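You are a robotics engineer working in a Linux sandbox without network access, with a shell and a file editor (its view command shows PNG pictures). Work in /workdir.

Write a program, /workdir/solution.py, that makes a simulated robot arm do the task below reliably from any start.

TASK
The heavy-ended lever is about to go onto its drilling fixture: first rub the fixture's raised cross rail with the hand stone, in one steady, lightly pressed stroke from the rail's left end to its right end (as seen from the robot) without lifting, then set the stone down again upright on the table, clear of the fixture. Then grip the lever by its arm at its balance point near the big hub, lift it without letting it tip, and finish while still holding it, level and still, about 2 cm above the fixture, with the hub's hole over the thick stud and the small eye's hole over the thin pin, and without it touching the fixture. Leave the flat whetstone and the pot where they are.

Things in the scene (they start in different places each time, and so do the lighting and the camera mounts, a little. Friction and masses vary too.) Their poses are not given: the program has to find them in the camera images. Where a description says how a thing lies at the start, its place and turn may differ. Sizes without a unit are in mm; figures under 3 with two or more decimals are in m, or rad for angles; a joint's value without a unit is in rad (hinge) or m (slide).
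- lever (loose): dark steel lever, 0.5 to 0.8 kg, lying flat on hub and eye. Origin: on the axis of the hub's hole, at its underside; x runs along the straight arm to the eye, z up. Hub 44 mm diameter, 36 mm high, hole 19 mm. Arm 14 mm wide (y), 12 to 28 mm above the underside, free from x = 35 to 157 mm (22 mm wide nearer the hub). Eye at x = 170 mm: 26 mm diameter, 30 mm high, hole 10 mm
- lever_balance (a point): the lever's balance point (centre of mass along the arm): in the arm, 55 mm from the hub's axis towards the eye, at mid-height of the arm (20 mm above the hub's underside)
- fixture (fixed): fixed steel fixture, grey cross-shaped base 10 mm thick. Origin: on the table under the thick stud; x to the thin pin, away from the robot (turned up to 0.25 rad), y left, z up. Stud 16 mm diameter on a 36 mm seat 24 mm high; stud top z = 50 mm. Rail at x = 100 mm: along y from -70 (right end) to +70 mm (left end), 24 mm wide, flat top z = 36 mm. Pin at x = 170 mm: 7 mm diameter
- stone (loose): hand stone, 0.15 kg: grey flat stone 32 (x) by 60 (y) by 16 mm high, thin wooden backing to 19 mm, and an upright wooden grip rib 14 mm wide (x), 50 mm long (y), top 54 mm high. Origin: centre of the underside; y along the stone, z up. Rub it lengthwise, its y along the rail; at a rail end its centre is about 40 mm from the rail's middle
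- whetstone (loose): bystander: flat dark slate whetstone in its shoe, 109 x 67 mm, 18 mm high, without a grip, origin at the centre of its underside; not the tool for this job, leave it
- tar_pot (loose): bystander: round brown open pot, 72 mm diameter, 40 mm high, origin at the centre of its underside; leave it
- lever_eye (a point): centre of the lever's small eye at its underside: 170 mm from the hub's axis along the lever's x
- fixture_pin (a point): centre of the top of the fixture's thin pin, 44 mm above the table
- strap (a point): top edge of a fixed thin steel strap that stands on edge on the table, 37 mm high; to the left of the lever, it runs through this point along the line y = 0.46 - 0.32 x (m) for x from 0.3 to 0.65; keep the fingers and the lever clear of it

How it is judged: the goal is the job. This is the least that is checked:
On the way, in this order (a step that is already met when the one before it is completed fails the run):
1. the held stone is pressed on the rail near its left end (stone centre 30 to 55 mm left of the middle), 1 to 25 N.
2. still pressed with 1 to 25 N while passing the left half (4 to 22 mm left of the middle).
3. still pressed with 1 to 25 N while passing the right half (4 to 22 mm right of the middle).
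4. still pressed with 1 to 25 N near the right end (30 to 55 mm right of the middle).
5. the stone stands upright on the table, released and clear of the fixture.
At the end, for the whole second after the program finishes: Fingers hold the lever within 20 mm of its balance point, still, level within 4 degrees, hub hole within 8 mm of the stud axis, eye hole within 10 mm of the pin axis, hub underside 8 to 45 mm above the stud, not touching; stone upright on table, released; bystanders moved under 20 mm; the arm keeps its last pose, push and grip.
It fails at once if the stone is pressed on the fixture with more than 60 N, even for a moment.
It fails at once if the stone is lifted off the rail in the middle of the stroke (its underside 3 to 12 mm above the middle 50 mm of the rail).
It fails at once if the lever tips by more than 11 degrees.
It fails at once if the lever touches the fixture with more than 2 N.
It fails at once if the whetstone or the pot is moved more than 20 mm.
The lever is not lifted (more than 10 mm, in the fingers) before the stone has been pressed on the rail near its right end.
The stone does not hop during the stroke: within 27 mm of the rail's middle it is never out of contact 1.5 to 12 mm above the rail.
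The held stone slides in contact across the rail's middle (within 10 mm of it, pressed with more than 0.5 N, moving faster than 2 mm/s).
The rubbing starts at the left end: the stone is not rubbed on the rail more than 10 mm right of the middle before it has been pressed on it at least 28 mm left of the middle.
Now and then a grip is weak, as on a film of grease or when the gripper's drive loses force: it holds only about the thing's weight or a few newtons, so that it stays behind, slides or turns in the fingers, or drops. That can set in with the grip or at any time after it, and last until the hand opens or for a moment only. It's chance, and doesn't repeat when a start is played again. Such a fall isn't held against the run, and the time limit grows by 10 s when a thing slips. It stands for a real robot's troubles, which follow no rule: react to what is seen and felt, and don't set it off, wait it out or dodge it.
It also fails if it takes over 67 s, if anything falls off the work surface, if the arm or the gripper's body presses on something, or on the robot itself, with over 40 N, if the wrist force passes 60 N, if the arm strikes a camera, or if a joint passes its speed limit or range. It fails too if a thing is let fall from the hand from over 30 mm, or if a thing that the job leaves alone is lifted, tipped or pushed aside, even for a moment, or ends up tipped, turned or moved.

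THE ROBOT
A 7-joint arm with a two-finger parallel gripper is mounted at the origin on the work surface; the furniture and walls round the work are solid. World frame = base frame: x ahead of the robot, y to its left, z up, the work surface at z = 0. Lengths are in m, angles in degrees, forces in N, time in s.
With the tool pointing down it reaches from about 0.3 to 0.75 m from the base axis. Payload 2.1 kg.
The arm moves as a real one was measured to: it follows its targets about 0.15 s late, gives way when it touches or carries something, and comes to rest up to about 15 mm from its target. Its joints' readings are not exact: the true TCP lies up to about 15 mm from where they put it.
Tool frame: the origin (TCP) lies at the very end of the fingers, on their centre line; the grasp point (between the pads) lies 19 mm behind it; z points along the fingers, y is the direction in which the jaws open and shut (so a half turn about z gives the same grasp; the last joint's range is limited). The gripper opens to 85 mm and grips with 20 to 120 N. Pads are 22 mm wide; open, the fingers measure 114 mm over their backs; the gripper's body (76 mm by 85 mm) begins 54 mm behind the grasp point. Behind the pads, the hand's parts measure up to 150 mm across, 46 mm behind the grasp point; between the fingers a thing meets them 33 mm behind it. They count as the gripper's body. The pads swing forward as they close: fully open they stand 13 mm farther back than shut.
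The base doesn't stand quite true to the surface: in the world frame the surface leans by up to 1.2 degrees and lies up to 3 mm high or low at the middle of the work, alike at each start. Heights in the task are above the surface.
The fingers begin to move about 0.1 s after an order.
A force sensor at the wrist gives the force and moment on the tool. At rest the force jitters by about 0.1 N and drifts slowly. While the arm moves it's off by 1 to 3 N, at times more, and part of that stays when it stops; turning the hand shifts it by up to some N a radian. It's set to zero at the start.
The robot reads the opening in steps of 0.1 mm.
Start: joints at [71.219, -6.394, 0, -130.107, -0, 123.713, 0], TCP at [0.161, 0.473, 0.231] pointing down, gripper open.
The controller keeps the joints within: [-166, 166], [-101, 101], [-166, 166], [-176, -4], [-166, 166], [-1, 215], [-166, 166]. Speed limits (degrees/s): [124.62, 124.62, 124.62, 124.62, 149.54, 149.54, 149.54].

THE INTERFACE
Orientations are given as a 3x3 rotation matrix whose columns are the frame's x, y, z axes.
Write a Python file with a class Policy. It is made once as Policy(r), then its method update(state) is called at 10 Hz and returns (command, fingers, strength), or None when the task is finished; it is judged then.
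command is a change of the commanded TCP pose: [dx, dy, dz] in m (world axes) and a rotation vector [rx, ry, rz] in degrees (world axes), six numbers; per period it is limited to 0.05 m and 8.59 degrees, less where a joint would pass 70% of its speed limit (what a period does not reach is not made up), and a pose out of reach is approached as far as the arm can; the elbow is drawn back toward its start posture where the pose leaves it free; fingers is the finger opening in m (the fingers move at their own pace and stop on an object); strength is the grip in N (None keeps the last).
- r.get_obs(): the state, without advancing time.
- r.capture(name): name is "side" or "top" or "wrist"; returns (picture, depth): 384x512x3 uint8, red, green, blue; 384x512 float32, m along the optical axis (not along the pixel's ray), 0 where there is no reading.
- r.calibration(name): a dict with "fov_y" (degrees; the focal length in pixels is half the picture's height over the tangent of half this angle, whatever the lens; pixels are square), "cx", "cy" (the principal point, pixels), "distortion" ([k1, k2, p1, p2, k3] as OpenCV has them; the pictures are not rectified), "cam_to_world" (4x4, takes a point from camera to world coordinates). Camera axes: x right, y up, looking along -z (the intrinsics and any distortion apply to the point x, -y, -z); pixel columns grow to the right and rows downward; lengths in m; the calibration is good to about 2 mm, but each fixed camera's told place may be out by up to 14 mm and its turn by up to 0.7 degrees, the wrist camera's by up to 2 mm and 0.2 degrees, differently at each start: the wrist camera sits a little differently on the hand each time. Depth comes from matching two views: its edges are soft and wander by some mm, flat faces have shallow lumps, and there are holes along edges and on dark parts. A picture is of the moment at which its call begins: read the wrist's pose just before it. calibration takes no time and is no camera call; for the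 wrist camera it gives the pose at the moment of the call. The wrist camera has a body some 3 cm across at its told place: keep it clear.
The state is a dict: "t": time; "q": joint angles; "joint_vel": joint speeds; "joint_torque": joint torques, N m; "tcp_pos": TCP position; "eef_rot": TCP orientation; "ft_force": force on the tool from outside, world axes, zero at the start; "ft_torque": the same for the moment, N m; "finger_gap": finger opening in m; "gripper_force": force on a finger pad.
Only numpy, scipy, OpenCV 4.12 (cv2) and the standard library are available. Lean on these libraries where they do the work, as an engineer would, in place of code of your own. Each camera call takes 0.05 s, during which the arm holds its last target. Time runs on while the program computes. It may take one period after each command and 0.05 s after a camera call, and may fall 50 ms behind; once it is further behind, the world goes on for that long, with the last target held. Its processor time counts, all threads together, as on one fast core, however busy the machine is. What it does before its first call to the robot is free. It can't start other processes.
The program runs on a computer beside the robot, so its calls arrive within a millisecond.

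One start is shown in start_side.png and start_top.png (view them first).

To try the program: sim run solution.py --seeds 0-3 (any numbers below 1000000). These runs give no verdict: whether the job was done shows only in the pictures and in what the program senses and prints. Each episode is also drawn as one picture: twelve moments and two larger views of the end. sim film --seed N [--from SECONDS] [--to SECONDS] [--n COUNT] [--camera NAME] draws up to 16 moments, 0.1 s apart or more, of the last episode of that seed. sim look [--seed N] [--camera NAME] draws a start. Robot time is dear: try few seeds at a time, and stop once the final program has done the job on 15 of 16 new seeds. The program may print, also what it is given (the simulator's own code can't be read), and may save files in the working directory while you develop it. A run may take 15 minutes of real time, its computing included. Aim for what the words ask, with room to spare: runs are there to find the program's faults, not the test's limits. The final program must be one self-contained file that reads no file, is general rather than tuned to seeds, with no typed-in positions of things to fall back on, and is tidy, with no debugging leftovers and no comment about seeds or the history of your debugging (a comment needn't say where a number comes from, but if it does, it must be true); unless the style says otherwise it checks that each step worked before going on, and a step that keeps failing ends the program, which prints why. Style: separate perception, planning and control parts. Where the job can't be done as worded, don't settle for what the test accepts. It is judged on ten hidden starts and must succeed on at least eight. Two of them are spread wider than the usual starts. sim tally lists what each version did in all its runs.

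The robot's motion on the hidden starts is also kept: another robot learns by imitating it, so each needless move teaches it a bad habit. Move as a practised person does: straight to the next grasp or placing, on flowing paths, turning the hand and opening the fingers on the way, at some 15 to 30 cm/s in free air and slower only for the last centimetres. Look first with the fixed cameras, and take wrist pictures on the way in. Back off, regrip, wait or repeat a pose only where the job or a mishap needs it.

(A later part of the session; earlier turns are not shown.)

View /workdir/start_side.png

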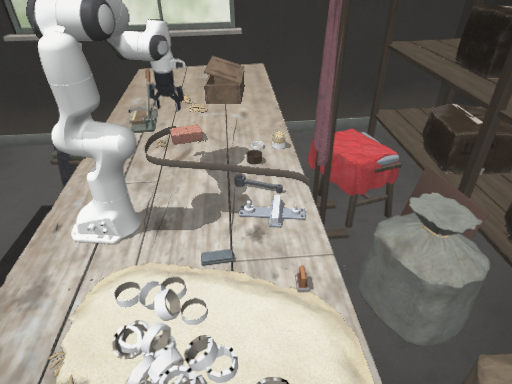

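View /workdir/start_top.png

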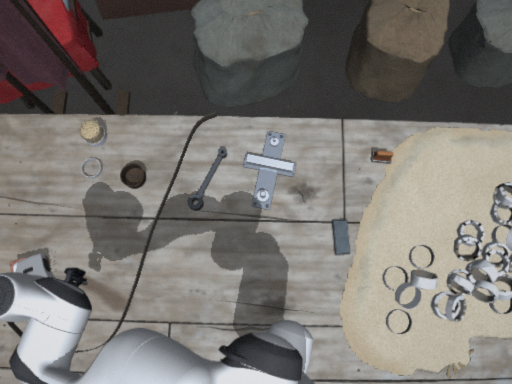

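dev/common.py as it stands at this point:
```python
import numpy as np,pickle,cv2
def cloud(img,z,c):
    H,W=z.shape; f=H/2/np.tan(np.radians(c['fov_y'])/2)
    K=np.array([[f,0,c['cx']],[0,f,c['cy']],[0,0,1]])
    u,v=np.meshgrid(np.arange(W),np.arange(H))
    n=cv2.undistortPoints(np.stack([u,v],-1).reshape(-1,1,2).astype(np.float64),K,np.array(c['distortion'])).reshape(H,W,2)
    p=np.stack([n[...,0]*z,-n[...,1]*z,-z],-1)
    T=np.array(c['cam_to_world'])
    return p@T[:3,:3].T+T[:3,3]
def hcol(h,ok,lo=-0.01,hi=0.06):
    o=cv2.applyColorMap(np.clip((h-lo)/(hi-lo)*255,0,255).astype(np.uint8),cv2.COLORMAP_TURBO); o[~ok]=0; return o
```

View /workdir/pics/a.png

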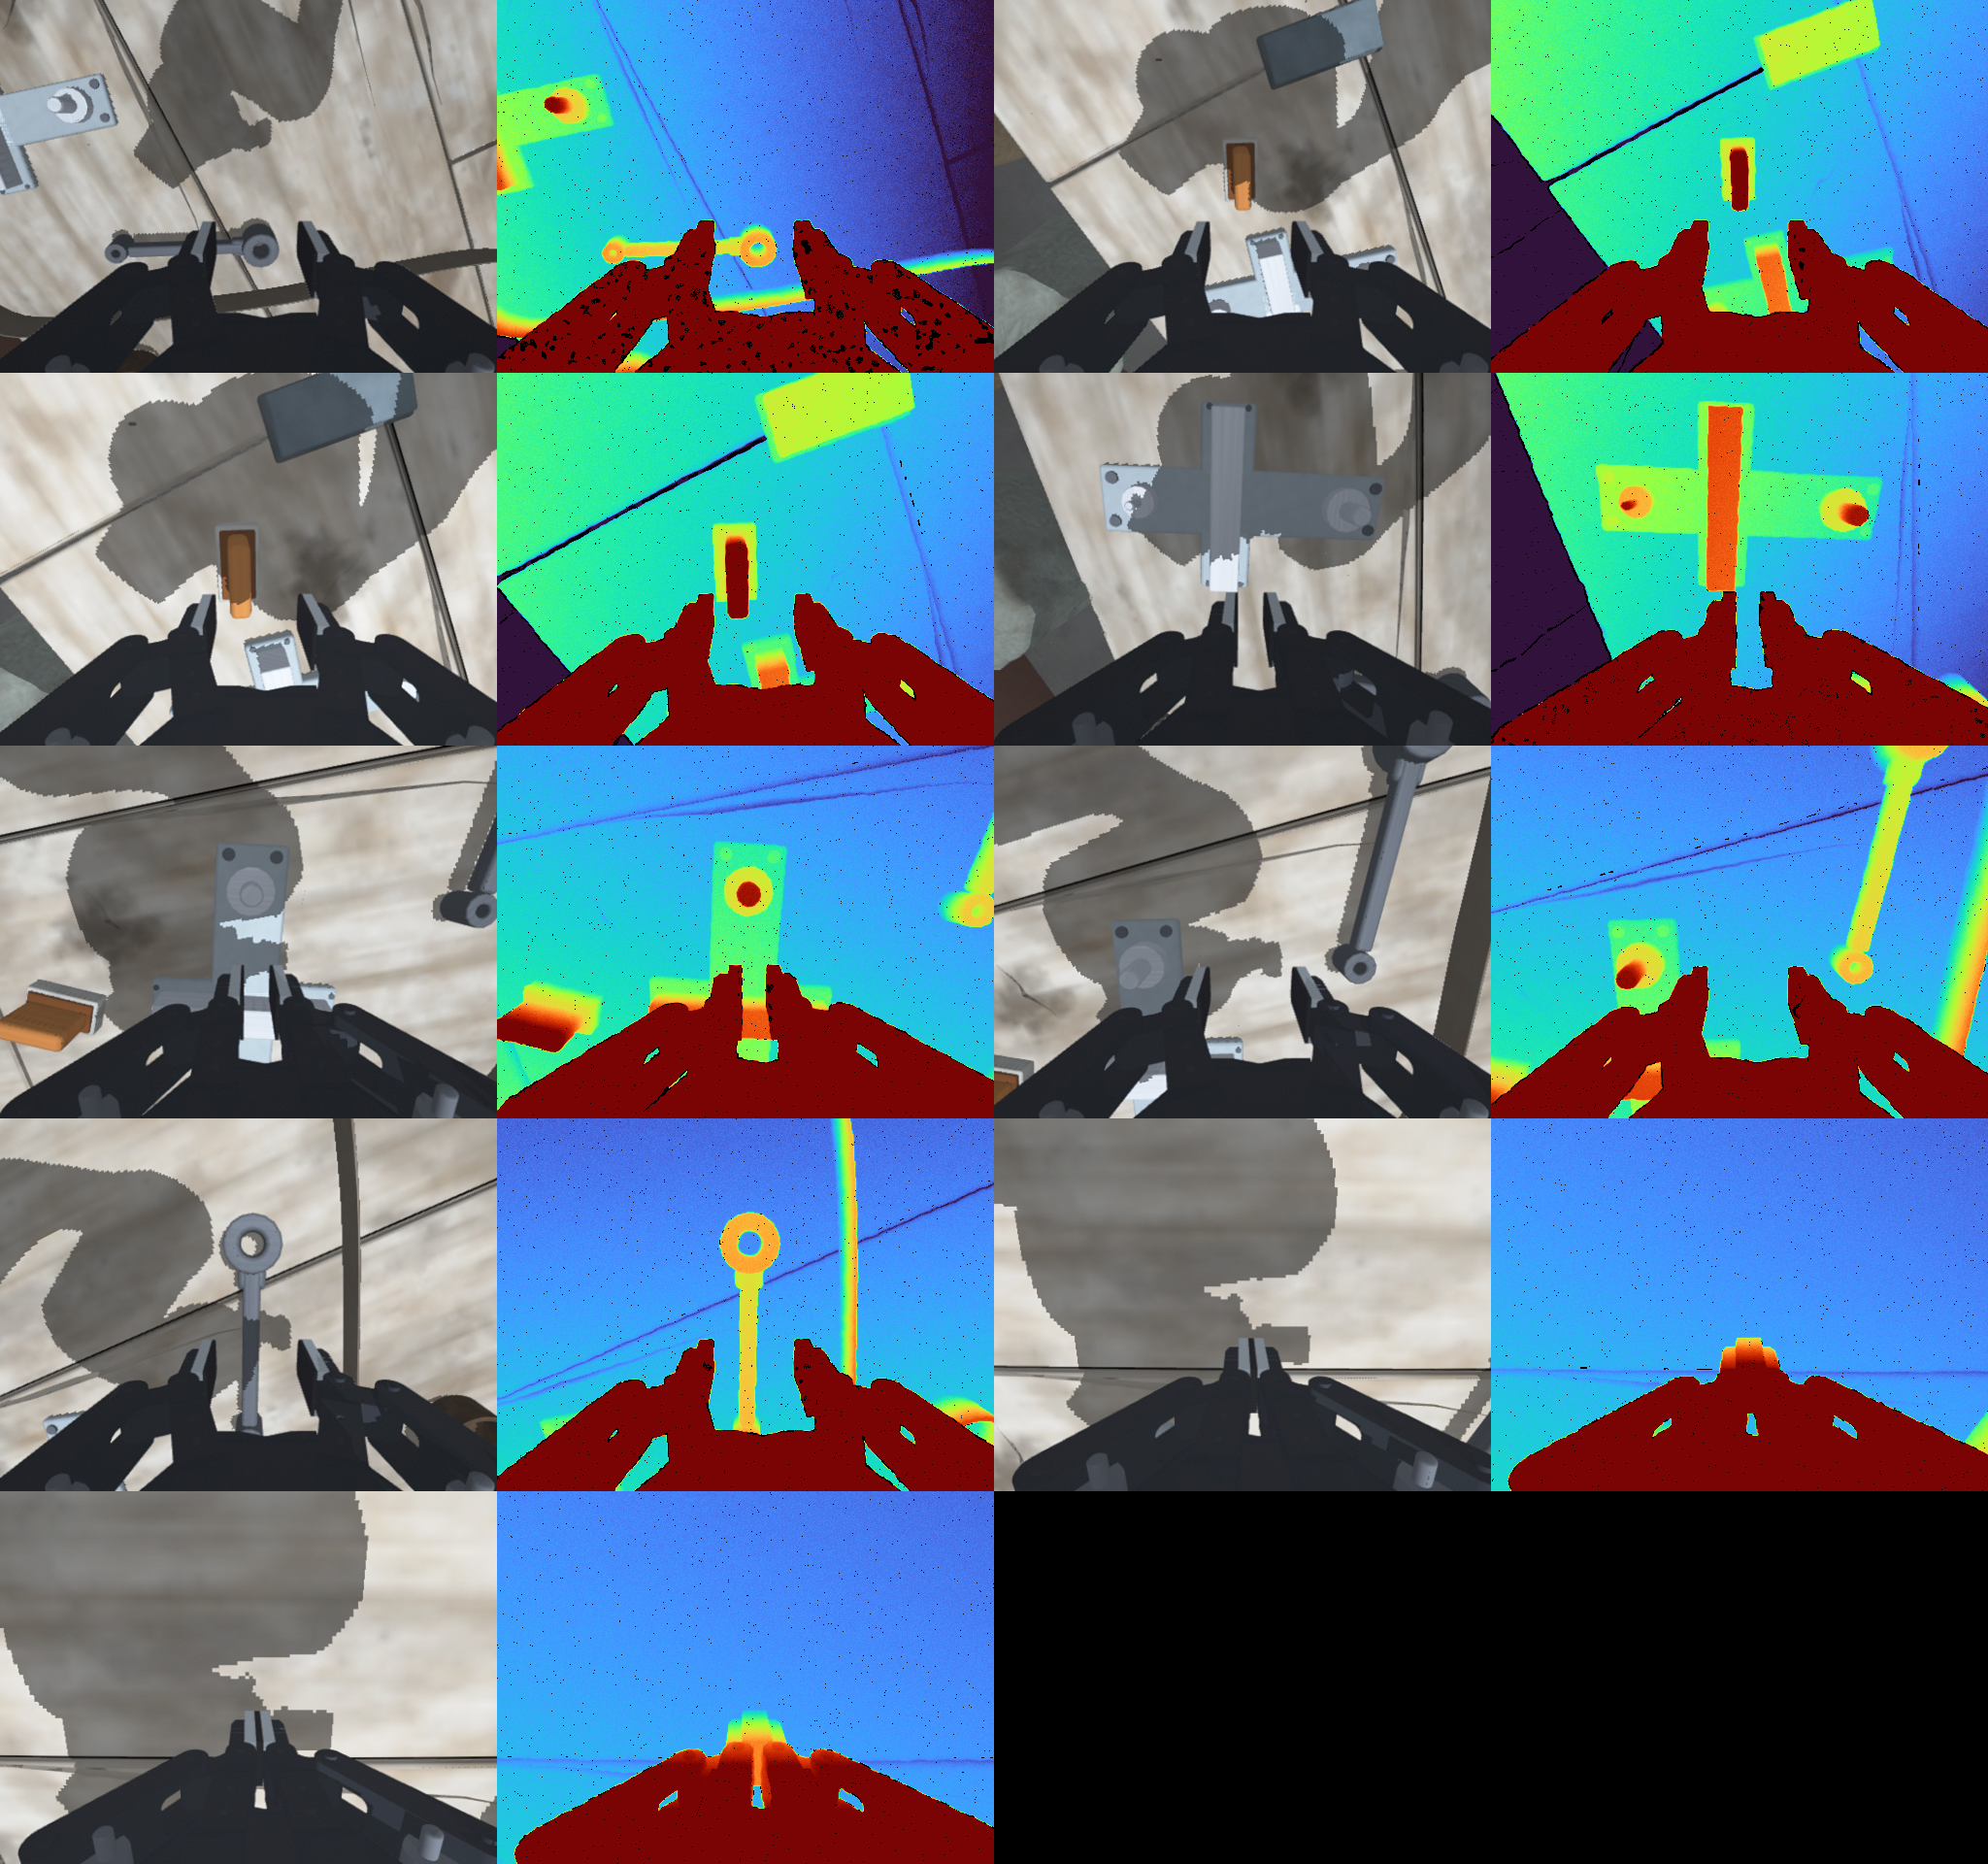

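```bash
cd /workdir; cat > dev/fit.py <<'E'
from common import *
from scipy.spatial.transform import Rotation as Ro
from scipy.optimize import least_squares
np.set_printoptions(suppress=True,precision=3,linewidth=200)
log,pics=pickle.load(open('data/ident.pkl','rb'))
DH=[(0,.333,0),(0,0,-90),(0,.316,90),(.0825,0,90),(-.0825,.384,-90),(0,0,90),(.088,0,90)]
def fr(q):
    T=np.eye(4);o=[]
    for (a,d,al),t in zip(DH,np.radians(q)):
        al=np.radians(al);ca,sa,c,s=np.cos(al),np.sin(al),np.cos(t),np.sin(t)
        T=T@np.array([[c,-s,0,a],[s*ca,c*ca,-sa,-sa*d],[s*sa,c*sa,ca,ca*d],[0,0,0,1]]);o.append(T)
    return o
def jac(q,p):
    return np.array([np.r_[np.cross(T[:3,2],p-T[:3,3]),T[:3,2]] for T in fr(q)]).T
for k in (0,100,200):
    st=log[k][1]; T=fr(st['q'])[-1]; print(T[:3,:3].T@(st['tcp_pos']-T[:3,3]), (T[:3,:3].T@st['eef_rot']).ravel(), st['q'])
L=[l for l in log if l[1]['t']<26.8]
t=np.array([l[1]['t'] for l in L]); q=np.array([l[1]['q'] for l in L]); qd=np.radians([l[1]['joint_vel'] for l in L])
J=np.array([jac(l[1]['q'],l[1]['tcp_pos']) for l in L])
Jf=np.array([jac(l[1]['q'],fr(l[1]['q'])[-1][:3,3]+.107*fr(l[1]['q'])[-1][:3,2]) for l in L])
# error to the previous command (already fully applied at time t)
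E=np.array([np.r_[L[max(k-1,0)][2]-L[k][1]['tcp_pos'],Ro.from_matrix(L[max(k-1,0)][3]@L[k][1]['eef_rot'].T).as_rotvec()] for k in range(len(L))])
V=np.einsum('kij,kj->ki',J,qd)
def model(x,JJ):
    tf=x[:7];kx,kr,lag,lagr,w=x[7:12]
    s=np.zeros(7);o=[]
    for k in range(len(L)):
        if k: s=np.clip(s+(q[k]-q[k-1])/w,-1,1)
        K=np.diag([40,30,50,25,35,25,10.])+JJ[k].T@np.diag([kx]*3+[kr]*3)@JJ[k]
        o.append(J[k]@np.linalg.solve(K,tf*s)+V[k]*np.r_[[lag]*3,[lagr]*3])
    return np.array(o)
W=np.r_[[1e3]*3,[57.3*2]*3]
wt=1/(1+np.linalg.norm(V[:,:3],axis=1)/.05)
for JJ in (J,Jf):
    r=least_squares(lambda x:((model(x,JJ)-E)*W*wt[:,None]).ravel(),[1]*7+[750,15,.15,.15,.05],x_scale=[1]*7+[500,10,.1,.1,.05],loss='soft_l1')
    print(r.x,r.cost); R=(model(r.x,JJ)-E)*np.r_[[1e3]*3,[57.3]*3]; slow=wt>.7; print(R[slow].std(0),(E*np.r_[[1e3]*3,[57.3]*3])[slow].std(0),R[~slow].std(0))
for k in range(0,len(L),6): print(L[k][0],t[k].round(2),R[k].round(1),np.linalg.pinv(J[k])@E[k]*57.3)
E
python3 dev/fit.py
cat > dev/v3.py <<'E'
from common import *
log,pics=pickle.load(open('data/ident.pkl','rb'))
out=[]
for n,(i,z,c,ob) in pics.items():
    P=cloud(i,z,c); ok=z>0; Q=P[ok]; Q=Q[abs(Q[:,2])<.03][::7]
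    A=np.c_[Q[:,:2]-ob['tcp_pos'][:2],np.ones(len(Q))]; w=np.ones(len(Q),bool)
    for _ in range(12):
        co=np.linalg.lstsq(A[w],Q[w,2],rcond=None)[0]; r=Q[:,2]-A@co; w=abs(r)<2*r[w].std()
    print(n,co.round(4),r[w].std().round(5),ob['tcp_pos'].round(4))
    if n in('rail','lever','stone2','fix'):
        nrm=np.r_[-co[:2],1]; nrm/=np.linalg.norm(nrm); x=ob['eef_rot'][:,0]; x=x-nrm*(x@nrm); x/=np.linalg.norm(x)
        Q=(P[ok]-np.r_[ob['tcp_pos'][:2],co[2]])@np.c_[x,np.cross(nrm,x),nrm]*1e3
        Q=Q[Q[:,2]<60]; Q=Q[np.argsort(Q[:,2])]
        im=np.zeros((800,800,3),np.uint8); col=hcol(Q[:,2][:,None]*1e-3,np.ones((len(Q),1),bool),-.003,.057)[:,0]
        for p,cc in zip(Q,col):
            if abs(p[0])<133 and abs(p[1])<133: cv2.circle(im,(int(400+p[0]*3),int(400-p[1]*3)),1,cc.tolist(),-1)
        for g in range(-120,121,20):
            im[400+g*3,::4]=255; im[::4,400+g*3]=255
        out.append(im)
        hh,e=np.histogram(Q[:,2],np.arange(2.5,60)); print([(int(a+.5),int(b)) for a,b in zip(e,hh)])
cv2.imwrite('pics/a.png',np.vstack([np.hstack(out[:2]),np.hstack(out[2:])]))
E
python3 dev/v3.py
```

View /workdir/pics/a.png

```text
[-0.   -0.    0.28] [ 1.  0. -0. -0.  1. -0. -0.  0.  1.] [  71.218   -6.197    0.001 -130.065   -0.     123.714    0.001]
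[ 0.   -0.    0.28] [ 1. -0.  0.  0.  1. -0. -0.  0.  1.] [   3.372   13.044    0.499 -124.407    1.043  138.391  -76.531]
[-0.   -0.    0.28] [ 1.  0. -0.  0.  1. -0.  0.  0.  1.] [  10.896    8.47    -1.139 -135.724    0.991  142.653   20.541]
[ 0.142  0.298  0.223  0.186  0.926  0.666  0.104 62.055  4.218  0.133  0.235  0.002] 1241.3576613805453
[2.844 1.635 2.149 0.347 0.582 1.62 ] [3.7   2.539 3.164 0.617 0.825 2.178] [5.243 5.727 3.807 0.85  0.9   2.092]
[  1.009   1.363   0.756   0.516   1.      0.631   0.215 965.819  10.978   0.133   0.232   0.002] 1175.4993277922158
[2.378 1.617 1.97  0.328 0.539 1.666] [3.7   2.539 3.164 0.617 0.825 2.178] [4.513 5.536 3.546 0.799 0.768 1.929]
A 0.0 [ 0.1  0.3  0.1  0.1 -0.  -0.1] [-0.01  -0.025 -0.012 -0.033 -0.002  0.008 -0.019]
A 0.6 [-1.8 11.9 -3.2 -0.6  0.8 -0.9] [-1.023 -3.748 -1.248 -4.343 -0.373  1.334 -2.554]
A 1.2 [ 5.7  3.3 -0.1 -1.3  0.3 -1. ] [-3.238 -6.096 -3.623 -6.934 -2.89   3.627 -5.483]
A 1.85 [-12.9  11.6   3.    0.9  -1.   -0.2] [-2.235  4.514 -5.544  2.703 -1.667  2.804 -7.727]
A 2.45 [-3.9 -1.5  3.   0.2 -0.7 -0.9] [-0.821  8.055 -1.686  5.873  6.39   0.213 -7.691]
A 3.05 [ 5.2 -2.6 -4.1 -0.2 -1.2 -0.6] [-0.57   0.69   0.404  1.268  1.444 -1.447 -1.628]
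A 3.65 [ 5.8  1.7 -5.9  1.1 -1.  -0.6] [-0.01  -0.067 -0.083  0.627 -0.511 -1.294 -0.245]
B 4.25 [ 3.2 -2.3 -4.8 -0.3 -0.5  1.1] [ 0.229 -0.493 -0.244  0.272 -1.029 -1.184  0.781]
B 4.9 [-4.3 -2.9 -2.2 -0.9  1.3  1.3] [-0.085  2.207  0.269 -0.572  0.732  3.922 -0.164]
B 5.5 [ 0.1 -1.4 -6.   0.2  0.6  1.1] [ 0.216 -0.464 -0.141 -0.427 -0.262  1.2    0.54 ]
C 6.1 [ 0.6 -1.7 -6.2  0.2  0.6  1.2] [ 0.469 -0.604 -0.383 -0.497 -0.887  1.127  1.234]
C 6.75 [ 5.6 -6.2 -4.1  0.2 -0.7  1.3] [ 2.485 -2.146  0.588 -1.572 -2.1    0.276  3.082]
C 7.35 [-1.3  7.1 -1.3  0.3 -0.3  2.2] [ 1.481 -0.532  0.221  1.025 -2.034 -2.503  2.271]
C 7.95 [-0.5  0.4 -2.   0.1 -0.1  0.7] [ 0.538 -0.249 -0.429  0.58  -1.491 -1.791  1.961]
C 8.55 [ 1.5  1.2 -2.9  0.4 -0.6  0.9] [ 0.537 -0.25  -0.43   0.58  -1.491 -1.79   1.963]
D 9.2 [-0.5  0.6 -2.4  0.1 -0.2  0.4] [ 0.312 -0.31  -0.478  0.497 -1.382 -1.766  1.377]
D 9.8 [ 1.5  3.5 -3.8  0.9  0.1 -0.6] [ 0.159 -0.374 -0.402  0.404 -1.219 -1.728  0.648]
D 10.4 [ 0.2  1.2 -2.8  0.2 -0.2 -0.9] [ 0.002 -0.427 -0.333  0.328 -1.061 -1.689 -0.076]
D 11.0 [-0.   2.1 -0.2  0.6 -0.1 -1.2] [ 0.032 -0.141 -0.214  0.212 -1.018 -1.26  -0.404]
D 11.6 [ 3.6  0.9 -2.  -0.  -0.1 -0.8] [ 0.036  0.103 -0.214  0.047 -1.008 -0.459 -0.414]
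D 12.2 [-0.3  0.5 -1.3 -0.3  0.9 -1. ] [ 0.042  0.161 -0.216 -0.103 -0.999  0.32  -0.421]
D 12.8 [-2.5  1.3 -2.1 -0.   1.1 -0.5] [ 0.045  0.254 -0.222 -0.003 -0.992  0.889 -0.427]
D 13.4 [-4.8  0.2 -1.1 -0.1  1.  -0.6] [ 0.037  0.862 -0.226  0.975 -0.994  0.456 -0.452]
D 14.0 [-3.3 -0.1 -1.4 -0.1  0.6 -0.1] [ 0.038  0.82  -0.229  1.082 -0.989  0.008 -0.478]
D 14.6 [-2.3  0.9 -1.8  0.2  0.3 -0.2] [ 0.042  0.819 -0.236  1.217 -0.986 -0.451 -0.481]
D 15.2 [ 1.9  1.3 -4.4 -0.2 -0.3 -0.5] [ 0.047  0.067 -0.238  0.77  -0.984 -1.155 -0.469]
D 15.8 [ 5.1  0.8 -6.2 -0.  -0.9 -0.3] [ 0.046 -0.541 -0.237  0.475 -0.984 -1.905 -0.462]
D 16.4 [ 0.5  2.3 -3.   0.5 -0.1 -0.9] [ 0.041 -0.789 -0.233  0.292 -0.983 -2.046 -0.46 ]
E 17.0 [ 1.9  0.9 -1.8  0.3 -0.   2.3] [ 0.466 -0.832 -0.643 -0.28  -0.839 -1.458  2.743]
E 17.6 [-0.9 -2.5 -2.1 -1.5  2.5 -0.3] [ 2.277 -2.684 -2.274 -4.19   0.836  2.644 18.178]
E 18.2 [ 1.1 -0.9 -2.3 -0.6  0.1 -0.4] [ 1.282 -1.778 -1.282 -2.579  1.398  2.158 13.   ]
E 18.8 [ 1.2 -0.5 -1.4 -0.1  0.2  3.7] [ 0.345 -1.116 -0.284 -1.354  0.95   1.412  4.108]
E 19.4 [ 2.9 -0.4 -3.  -0.   0.3  3.8] [ 0.318 -1.122 -0.288 -1.356  0.899  1.414  3.928]
F 20.05 [ 6.7 -5.2 -3.8  0.8  0.6  3.7] [ 2.575 -3.003  0.593 -3.634 -0.146  2.043  9.426]
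F 20.7 [ 0.5  1.5 -0.6 -0.4  0.1  3.7] [ 2.574 -1.415  1.232 -1.531 -0.922  1.472 11.302]
F 21.3 [-1.1 -0.3 -1.8 -0.4  0.3  4.1] [ 0.294 -0.787 -0.31  -0.714 -0.756  0.997  4.817]
F 21.9 [-1.6 -0.8 -1.3 -0.2  0.3  4.2] [ 0.306 -0.788 -0.277 -0.711 -0.68   0.994  4.722]
G 22.55 [ 5.3 11.  -3.5 -1.2  0.8  2. ] [-1.264 -3.701 -0.932 -4.874 -0.094  2.522 -3.376]
G 23.15 [ 0.6 -9.2 -1.5 -0.1  0.3  4.9] [-0.977 -3.273 -1.214 -3.675 -1.199  2.38  -3.981]
G 23.75 [-0.5 -0.9  7.6 -0.2 -0.2  3.1] [-0.246  2.558  0.089 -0.852 -0.001  4.418  1.931]
H 24.35 [-1.9 -0.1 -7.4 -0.2  0.3  2.8] [-0.05   1.014  0.096  0.516  1.902  1.351  1.031]
H 25.0 [-1.2  0.2 -1.1 -0.   0.2  2.7] [-0.072  1.145  0.133  0.284  1.86   1.579  1.099]
H 25.6 [-1.8  0.3 -1.  -0.   0.1  2.7] [-0.117  1.181  0.191  0.415  1.904  1.459  1.063]
H 26.2 [-1.   0.3 -0.9 -0.   0.1  2.8] [-0.168  1.221  0.256  0.47   1.936  1.43   1.037]
fly [ 0.0401 -0.0084  0.0028] 0.00055 [0.3405 0.1794 0.1874]
stone [ 0.0306 -0.0273  0.0105] 0.00052 [ 0.5393 -0.1391  0.1353]
stone2 [ 0.0316 -0.0263  0.0105] 0.00049 [ 0.534  -0.1378  0.0808]
[(3, 241), (4, 203), (5, 190), (6, 247), (7, 332), (8, 491), (9, 728), (10, 798), (11, 412), (12, 185), (13, 150), (14, 186), (15, 284), (16, 588), (17, 1870), (18, 4701), (19, 2823), (20, 407), (21, 84), (22, 86), (23, 70), (24, 107), (25, 69), (26, 69), (27, 54), (28, 59), (29, 59), (30, 44), (31, 51), (32, 63), (33, 49), (34, 75), (35, 130), (36, 327), (37, 141), (38, 23), (39, 35), (40, 18), (41, 37), (42, 30), (43, 20), (44, 24), (45, 24), (46, 17), (47, 17), (48, 40), (49, 46), (50, 55), (51, 68), (52, 133), (53, 437), (54, 661), (55, 194), (56, 10), (57, 5), (58, 5), (59, 5)]
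rail [ 0.0385 -0.0227  0.0095] 0.0005 [0.5625 0.0524 0.1163]
[(3, 242), (4, 163), (5, 171), (6, 203), (7, 297), (8, 648), (9, 3603), (10, 7748), (11, 3219), (12, 594), (13, 390), (14, 200), (15, 95), (16, 101), (17, 93), (18, 113), (19, 88), (20, 104), (21, 94), (22, 148), (23, 427), (24, 832), (25, 405), (26, 87), (27, 95), (28, 82), (29, 65), (30, 79), (31, 71), (32, 100), (33, 148), (34, 239), (35, 1315), (36, 3157), (37, 1305), (38, 121), (39, 40), (40, 25), (41, 23), (42, 28), (43, 42), (44, 40), (45, 24), (46, 27), (47, 26), (48, 47), (49, 78), (50, 136), (51, 55), (52, 3), (53, 5), (54, 3), (55, 1), (56, 3), (57, 3), (58, 0), (59, 2)]
fix [ 0.0349 -0.0232  0.0085] 0.0005 [0.5161 0.0232 0.0868]
[(3, 327), (4, 245), (5, 257), (6, 270), (7, 325), (8, 565), (9, 2266), (10, 4971), (11, 1963), (12, 439), (13, 402), (14, 304), (15, 349), (16, 451), (17, 329), (18, 376), (19, 604), (20, 384), (21, 242), (22, 295), (23, 600), (24, 906), (25, 551), (26, 307), (27, 371), (28, 424), (29, 423), (30, 461), (31, 250), (32, 131), (33, 122), (34, 137), (35, 264), (36, 531), (37, 256), (38, 103), (39, 103), (40, 102), (41, 96), (42, 100), (43, 96), (44, 109), (45, 94), (46, 97), (47, 122), (48, 124), (49, 208), (50, 311), (51, 204), (52, 161), (53, 290), (54, 412), (55, 135), (56, 4), (57, 3), (58, 2), (59, 2)]
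fly2 [ 0.0375 -0.0196  0.0069] 0.0005 [0.481  0.1139 0.0891]
lever [ 0.039  -0.0137  0.0048] 0.0005 [0.4182 0.2454 0.0966]
[(3, 469), (4, 388), (5, 319), (6, 291), (7, 264), (8, 273), (9, 294), (10, 378), (11, 270), (12, 264), (13, 266), (14, 246), (15, 228), (16, 199), (17, 231), (18, 228), (19, 252), (20, 227), (21, 226), (22, 254), (23, 251), (24, 248), (25, 315), (26, 395), (27, 895), (28, 1524), (29, 618), (30, 258), (31, 222), (32, 243), (33, 301), (34, 389), (35, 879), (36, 1487), (37, 582), (38, 71), (39, 52), (40, 58), (41, 19), (42, 15), (43, 9), (44, 5), (45, 5), (46, 3), (47, 11), (48, 4), (49, 5), (50, 3), (51, 2), (52, 0), (53, 4), (54, 3), (55, 2), (56, 2), (57, 5), (58, 4), (59, 2)]
shut [ 0.0345 -0.0124  0.0046] 0.00047 [0.3734 0.0782 0.0272]
touch [ 0.0342 -0.0121  0.0045] 0.00045 [0.3749 0.0786 0.0042]
```

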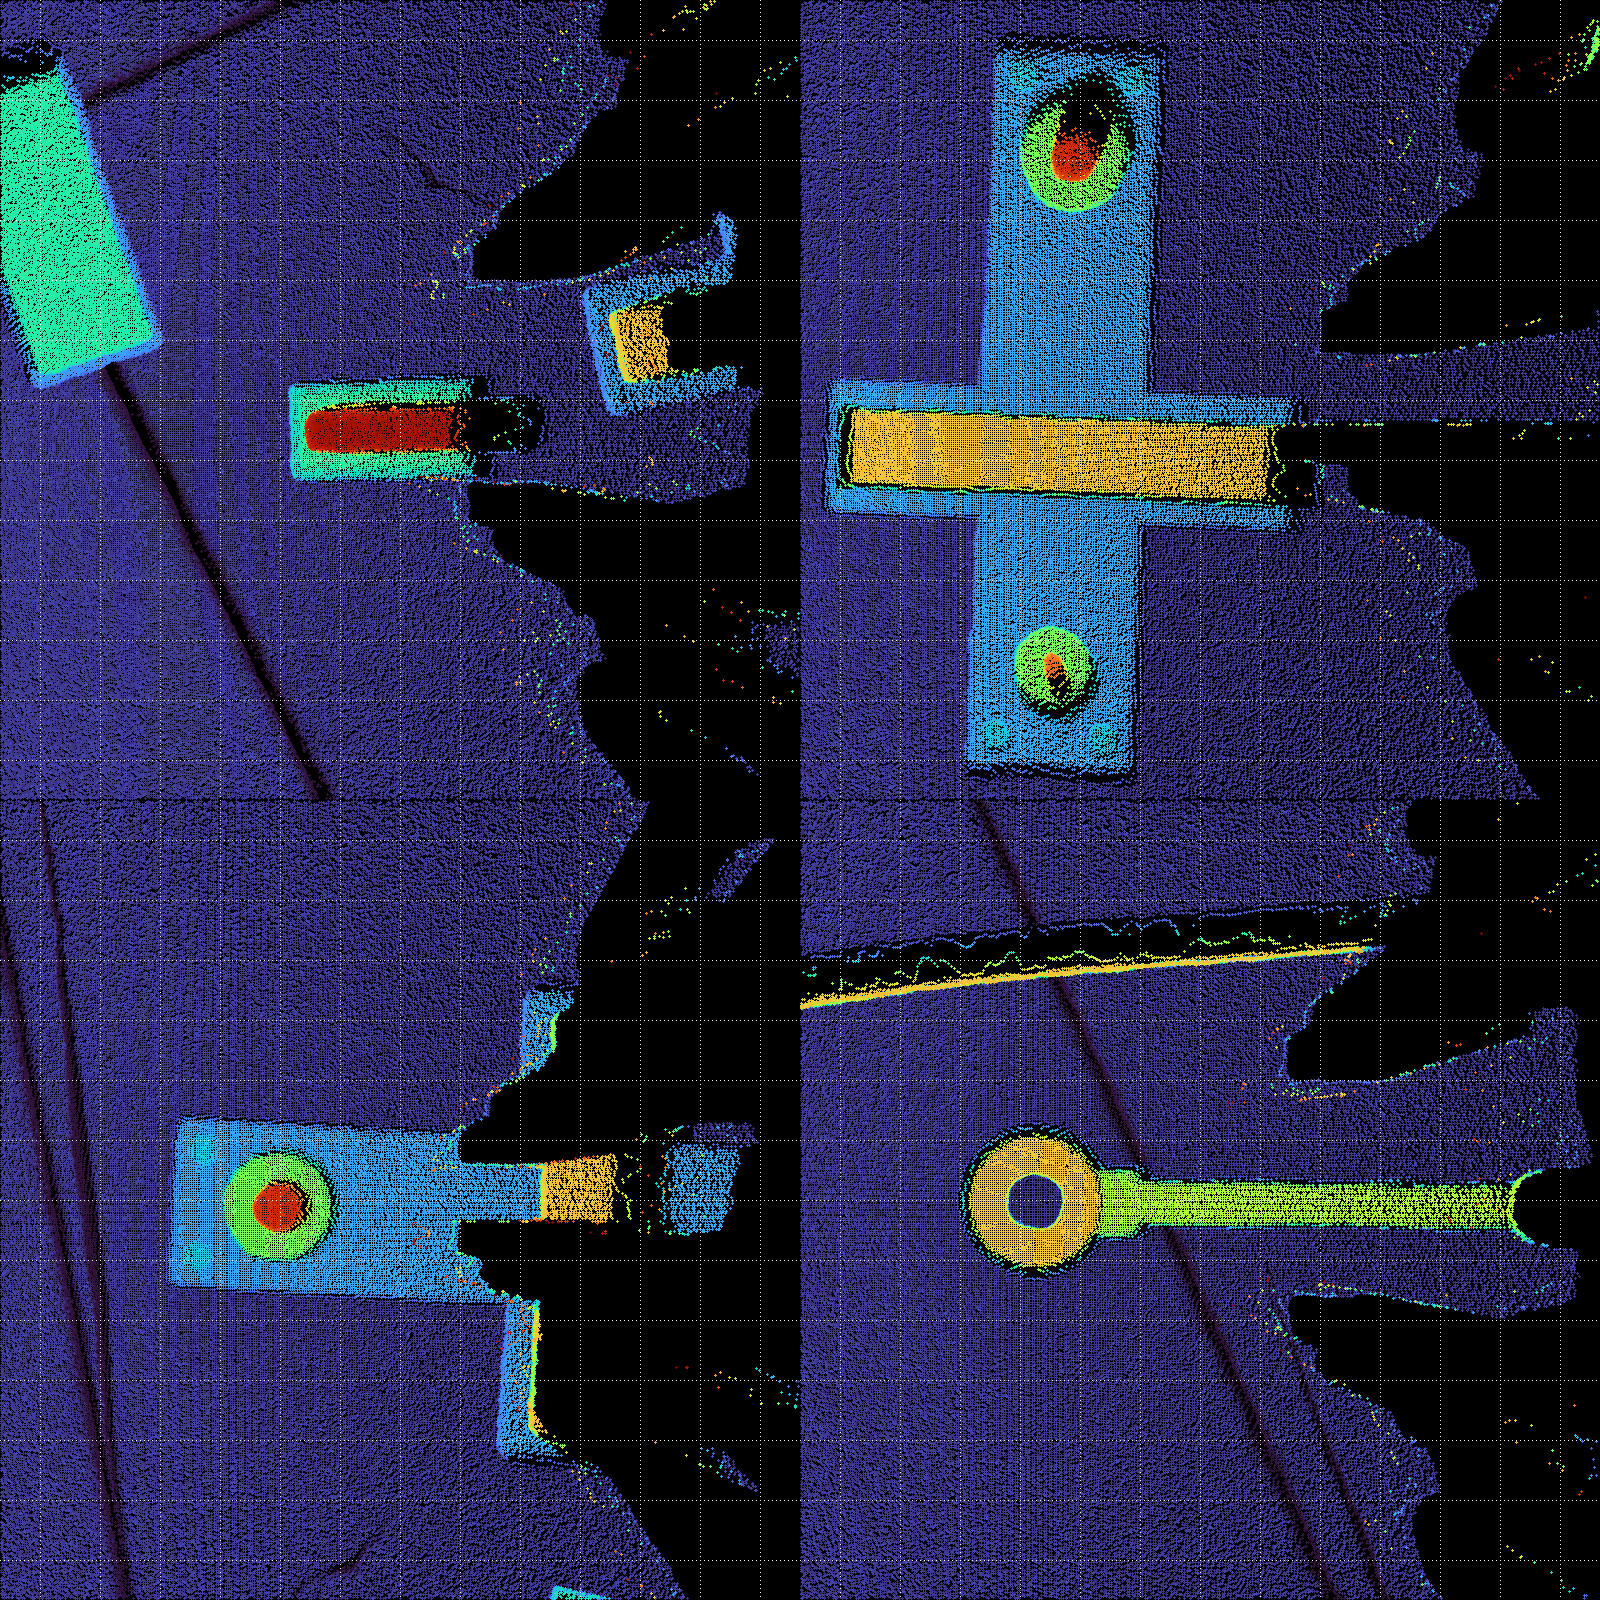

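```bash
cd /workdir; cat > dev/fit2.py <<'E'
exec(open('dev/fit.py').read().split('def model')[0])
lost=np.cumsum([0]+[max(0,np.degrees(np.linalg.norm(Ro.from_matrix(L[k][3]@L[k-1][3].T).as_rotvec()))-8.59) for k in range(1,len(L))]); print(lost[-1])
E[1:,5]+=np.radians(lost[:-1])
# quasi-static simulation with per-joint Coulomb friction, driven by the logged commands
def Kof(k,kx,kr): return np.diag([40,30,50,25,35,25,10.])+Jf[k].T@np.diag([kx]*3+[kr]*3)@Jf[k]
dq=np.gradient(q,axis=0)
moving=np.abs(dq)>0.02
def model(x):
    tf=x[:7];kx,kr,lag,lagr=x[7:11]; o=[]
    for k in range(len(L)):
        K=Kof(k,kx,kr); C=J[k]@np.linalg.inv(K)
        base=V[k]*np.r_[[lag]*3,[lagr]*3]+C@(tf*np.sign(dq[k])*moving[k])
        st=~moving[k]
        if st.any():
            from scipy.optimize import lsq_linear
            A=(C*tf)[:,st]*W[:,None]; s=lsq_linear(np.r_[A,np.eye(st.sum())*.3],np.r_[(E[k]-base)*W,np.zeros(st.sum())],bounds=(-1,1),method='bvls').x
            base=base+(C*tf)[:,st]@s
        o.append(base)
    return np.array(o)
W=np.r_[[1e3]*3,[57.3*2]*3]
wt=1/(1+np.linalg.norm(V[:,:3],axis=1)/.05)
r=least_squares(lambda x:((model(x)-E)*W*wt[:,None]).ravel(),[1.5,2,1,1.5,1,.8,.3,750,15,.13,.15],x_scale=[1]*7+[500,10,.1,.1],loss='soft_l1',max_nfev=25)
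print(r.x,r.cost); R=(model(r.x)-E)*np.r_[[1e3]*3,[57.3]*3]; slow=wt>.7; print(R[slow].std(0),(E*np.r_[[1e3]*3,[57.3]*3])[slow].std(0),R[~slow].std(0))
K=Kof(200,*r.x[7:9]); print(np.linalg.inv(J[200]@np.linalg.inv(K)@J[200].T).diagonal(), 1/(J[200]@np.linalg.inv(K)@J[200].T).diagonal())
tq=np.array([l[1]['joint_torque'] for l in L])
for k in range(84,166,4): print(t[k].round(1),q[k],tq[k].round(2))
E
python3 dev/fit2.py
```

```text
[-0.   -0.    0.28] [ 1.  0. -0. -0.  1. -0. -0.  0.  1.] [  71.218   -6.197    0.001 -130.065   -0.     123.714    0.001]
[ 0.   -0.    0.28] [ 1. -0.  0.  0.  1. -0. -0.  0.  1.] [   3.372   13.044    0.499 -124.407    1.043  138.391  -76.531]
[-0.   -0.    0.28] [ 1.  0. -0.  0.  1. -0.  0.  0.  1.] [  10.896    8.47    -1.139 -135.724    0.991  142.653   20.541]
3.133179393385131
[  0.151   0.623   0.303   0.433   0.879   0.748   0.37  155.954   5.283   0.128   0.179] 242.97398402203595
[0.553 0.419 1.089 0.151 0.307 0.278] [3.7   2.539 3.164 0.617 0.825 1.268] [3.914 4.417 3.417 0.883 0.646 0.661]
[646.879 295.04  453.369 133.857  99.773  14.472] [201.458 226.08  280.452  98.787  28.204  12.755]
8.6 [   3.373   13.044    1.631 -124.408    1.043  138.427  -76.531] [  0.91 -37.38   0.38  21.58  -0.26   1.61   0.36]
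9.0 [   3.373   13.043    1.597 -124.407    1.044  138.426  -76.531] [  0.26 -37.39  -0.37  21.53  -0.25   1.61   0.29]
9.4 [   3.373   13.045    1.209 -124.407    1.044  138.414  -76.532] [  0.19 -37.45  -0.25  21.45  -0.25   1.62   0.1 ]
9.8 [   3.372   13.045    0.853 -124.407    1.045  138.404  -76.531] [ -0.06 -37.49  -0.29  21.38  -0.27   1.61  -0.07]
10.2 [   3.372   13.044    0.499 -124.407    1.043  138.391  -76.531] [ -0.37 -37.53  -0.34  21.3   -0.29   1.61  -0.24]
10.6 [   3.249   13.044    0.25  -124.409    1.043  138.38   -76.531] [ -0.44 -37.57  -0.36  21.24  -0.32   1.61  -0.42]
11.0 [   3.069   13.044    0.171 -124.41     1.024  138.356  -76.531] [ -0.32 -36.55  -0.24  20.52  -0.31   1.61  -0.48]
11.4 [   3.07    13.188    0.172 -124.408    1.021  138.338  -76.529] [ -0.34 -35.8   -0.25  19.93  -0.32   1.79  -0.47]
11.8 [   3.069   13.605    0.172 -124.408    1.021  138.338  -76.532] [ -0.37 -36.01  -0.27  19.95  -0.32   2.14  -0.48]
12.2 [   3.07    13.989    0.172 -124.409    1.02   138.338  -76.529] [ -0.4  -36.13  -0.27  19.94  -0.32   2.45  -0.47]
12.6 [   3.069   14.373    0.171 -124.407    1.016  138.337  -76.531] [ -0.43 -36.22  -0.28  19.91  -0.33   2.79  -0.48]
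13.0 [   3.066   14.649    0.172 -124.407    1.014  138.337  -76.531] [ -0.47 -36.45  -0.3   20.87  -0.32   3.08  -0.48]
13.4 [   3.047   14.806    0.172 -124.105    1.01   138.337  -76.531] [ -0.46 -36.28  -0.29  21.25  -0.33   3.    -0.49]
13.8 [   3.026   15.419    0.172 -123.3      1.006  138.336  -76.531] [ -0.46 -36.8   -0.28  21.33  -0.34   2.84  -0.5 ]
14.2 [   3.005   15.981    0.172 -122.523    1.003  138.337  -76.544] [ -0.46 -37.13  -0.25  21.39  -0.34   2.67  -0.51]
14.6 [   2.985   16.552    0.171 -121.736    1.002  138.337  -76.563] [ -0.45 -37.48  -0.24  21.45  -0.32   2.5   -0.49]
15.0 [   2.971   16.931    0.17  -121.108    1.     138.338  -76.575] [ -0.43 -38.21  -0.2   21.51  -0.32   2.23  -0.5 ]
15.4 [   2.969   16.933    0.171 -120.813    0.997  138.337  -76.573] [ -0.41 -39.17  -0.16  21.59  -0.33   1.93  -0.5 ]
15.8 [   2.97    16.931    0.171 -120.522    0.994  138.338  -76.575] [ -0.4  -40.12  -0.16  21.67  -0.31   1.64  -0.49]
16.2 [   2.97    16.815    0.171 -120.226    0.989  138.002  -76.574] [ -0.41 -40.57  -0.14  21.75  -0.33   1.6   -0.5 ]
16.6 [   2.971   16.381    0.172 -120.134    0.989  137.477  -76.574] [ -0.42 -40.35  -0.17  21.86  -0.31   1.62  -0.49]
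```

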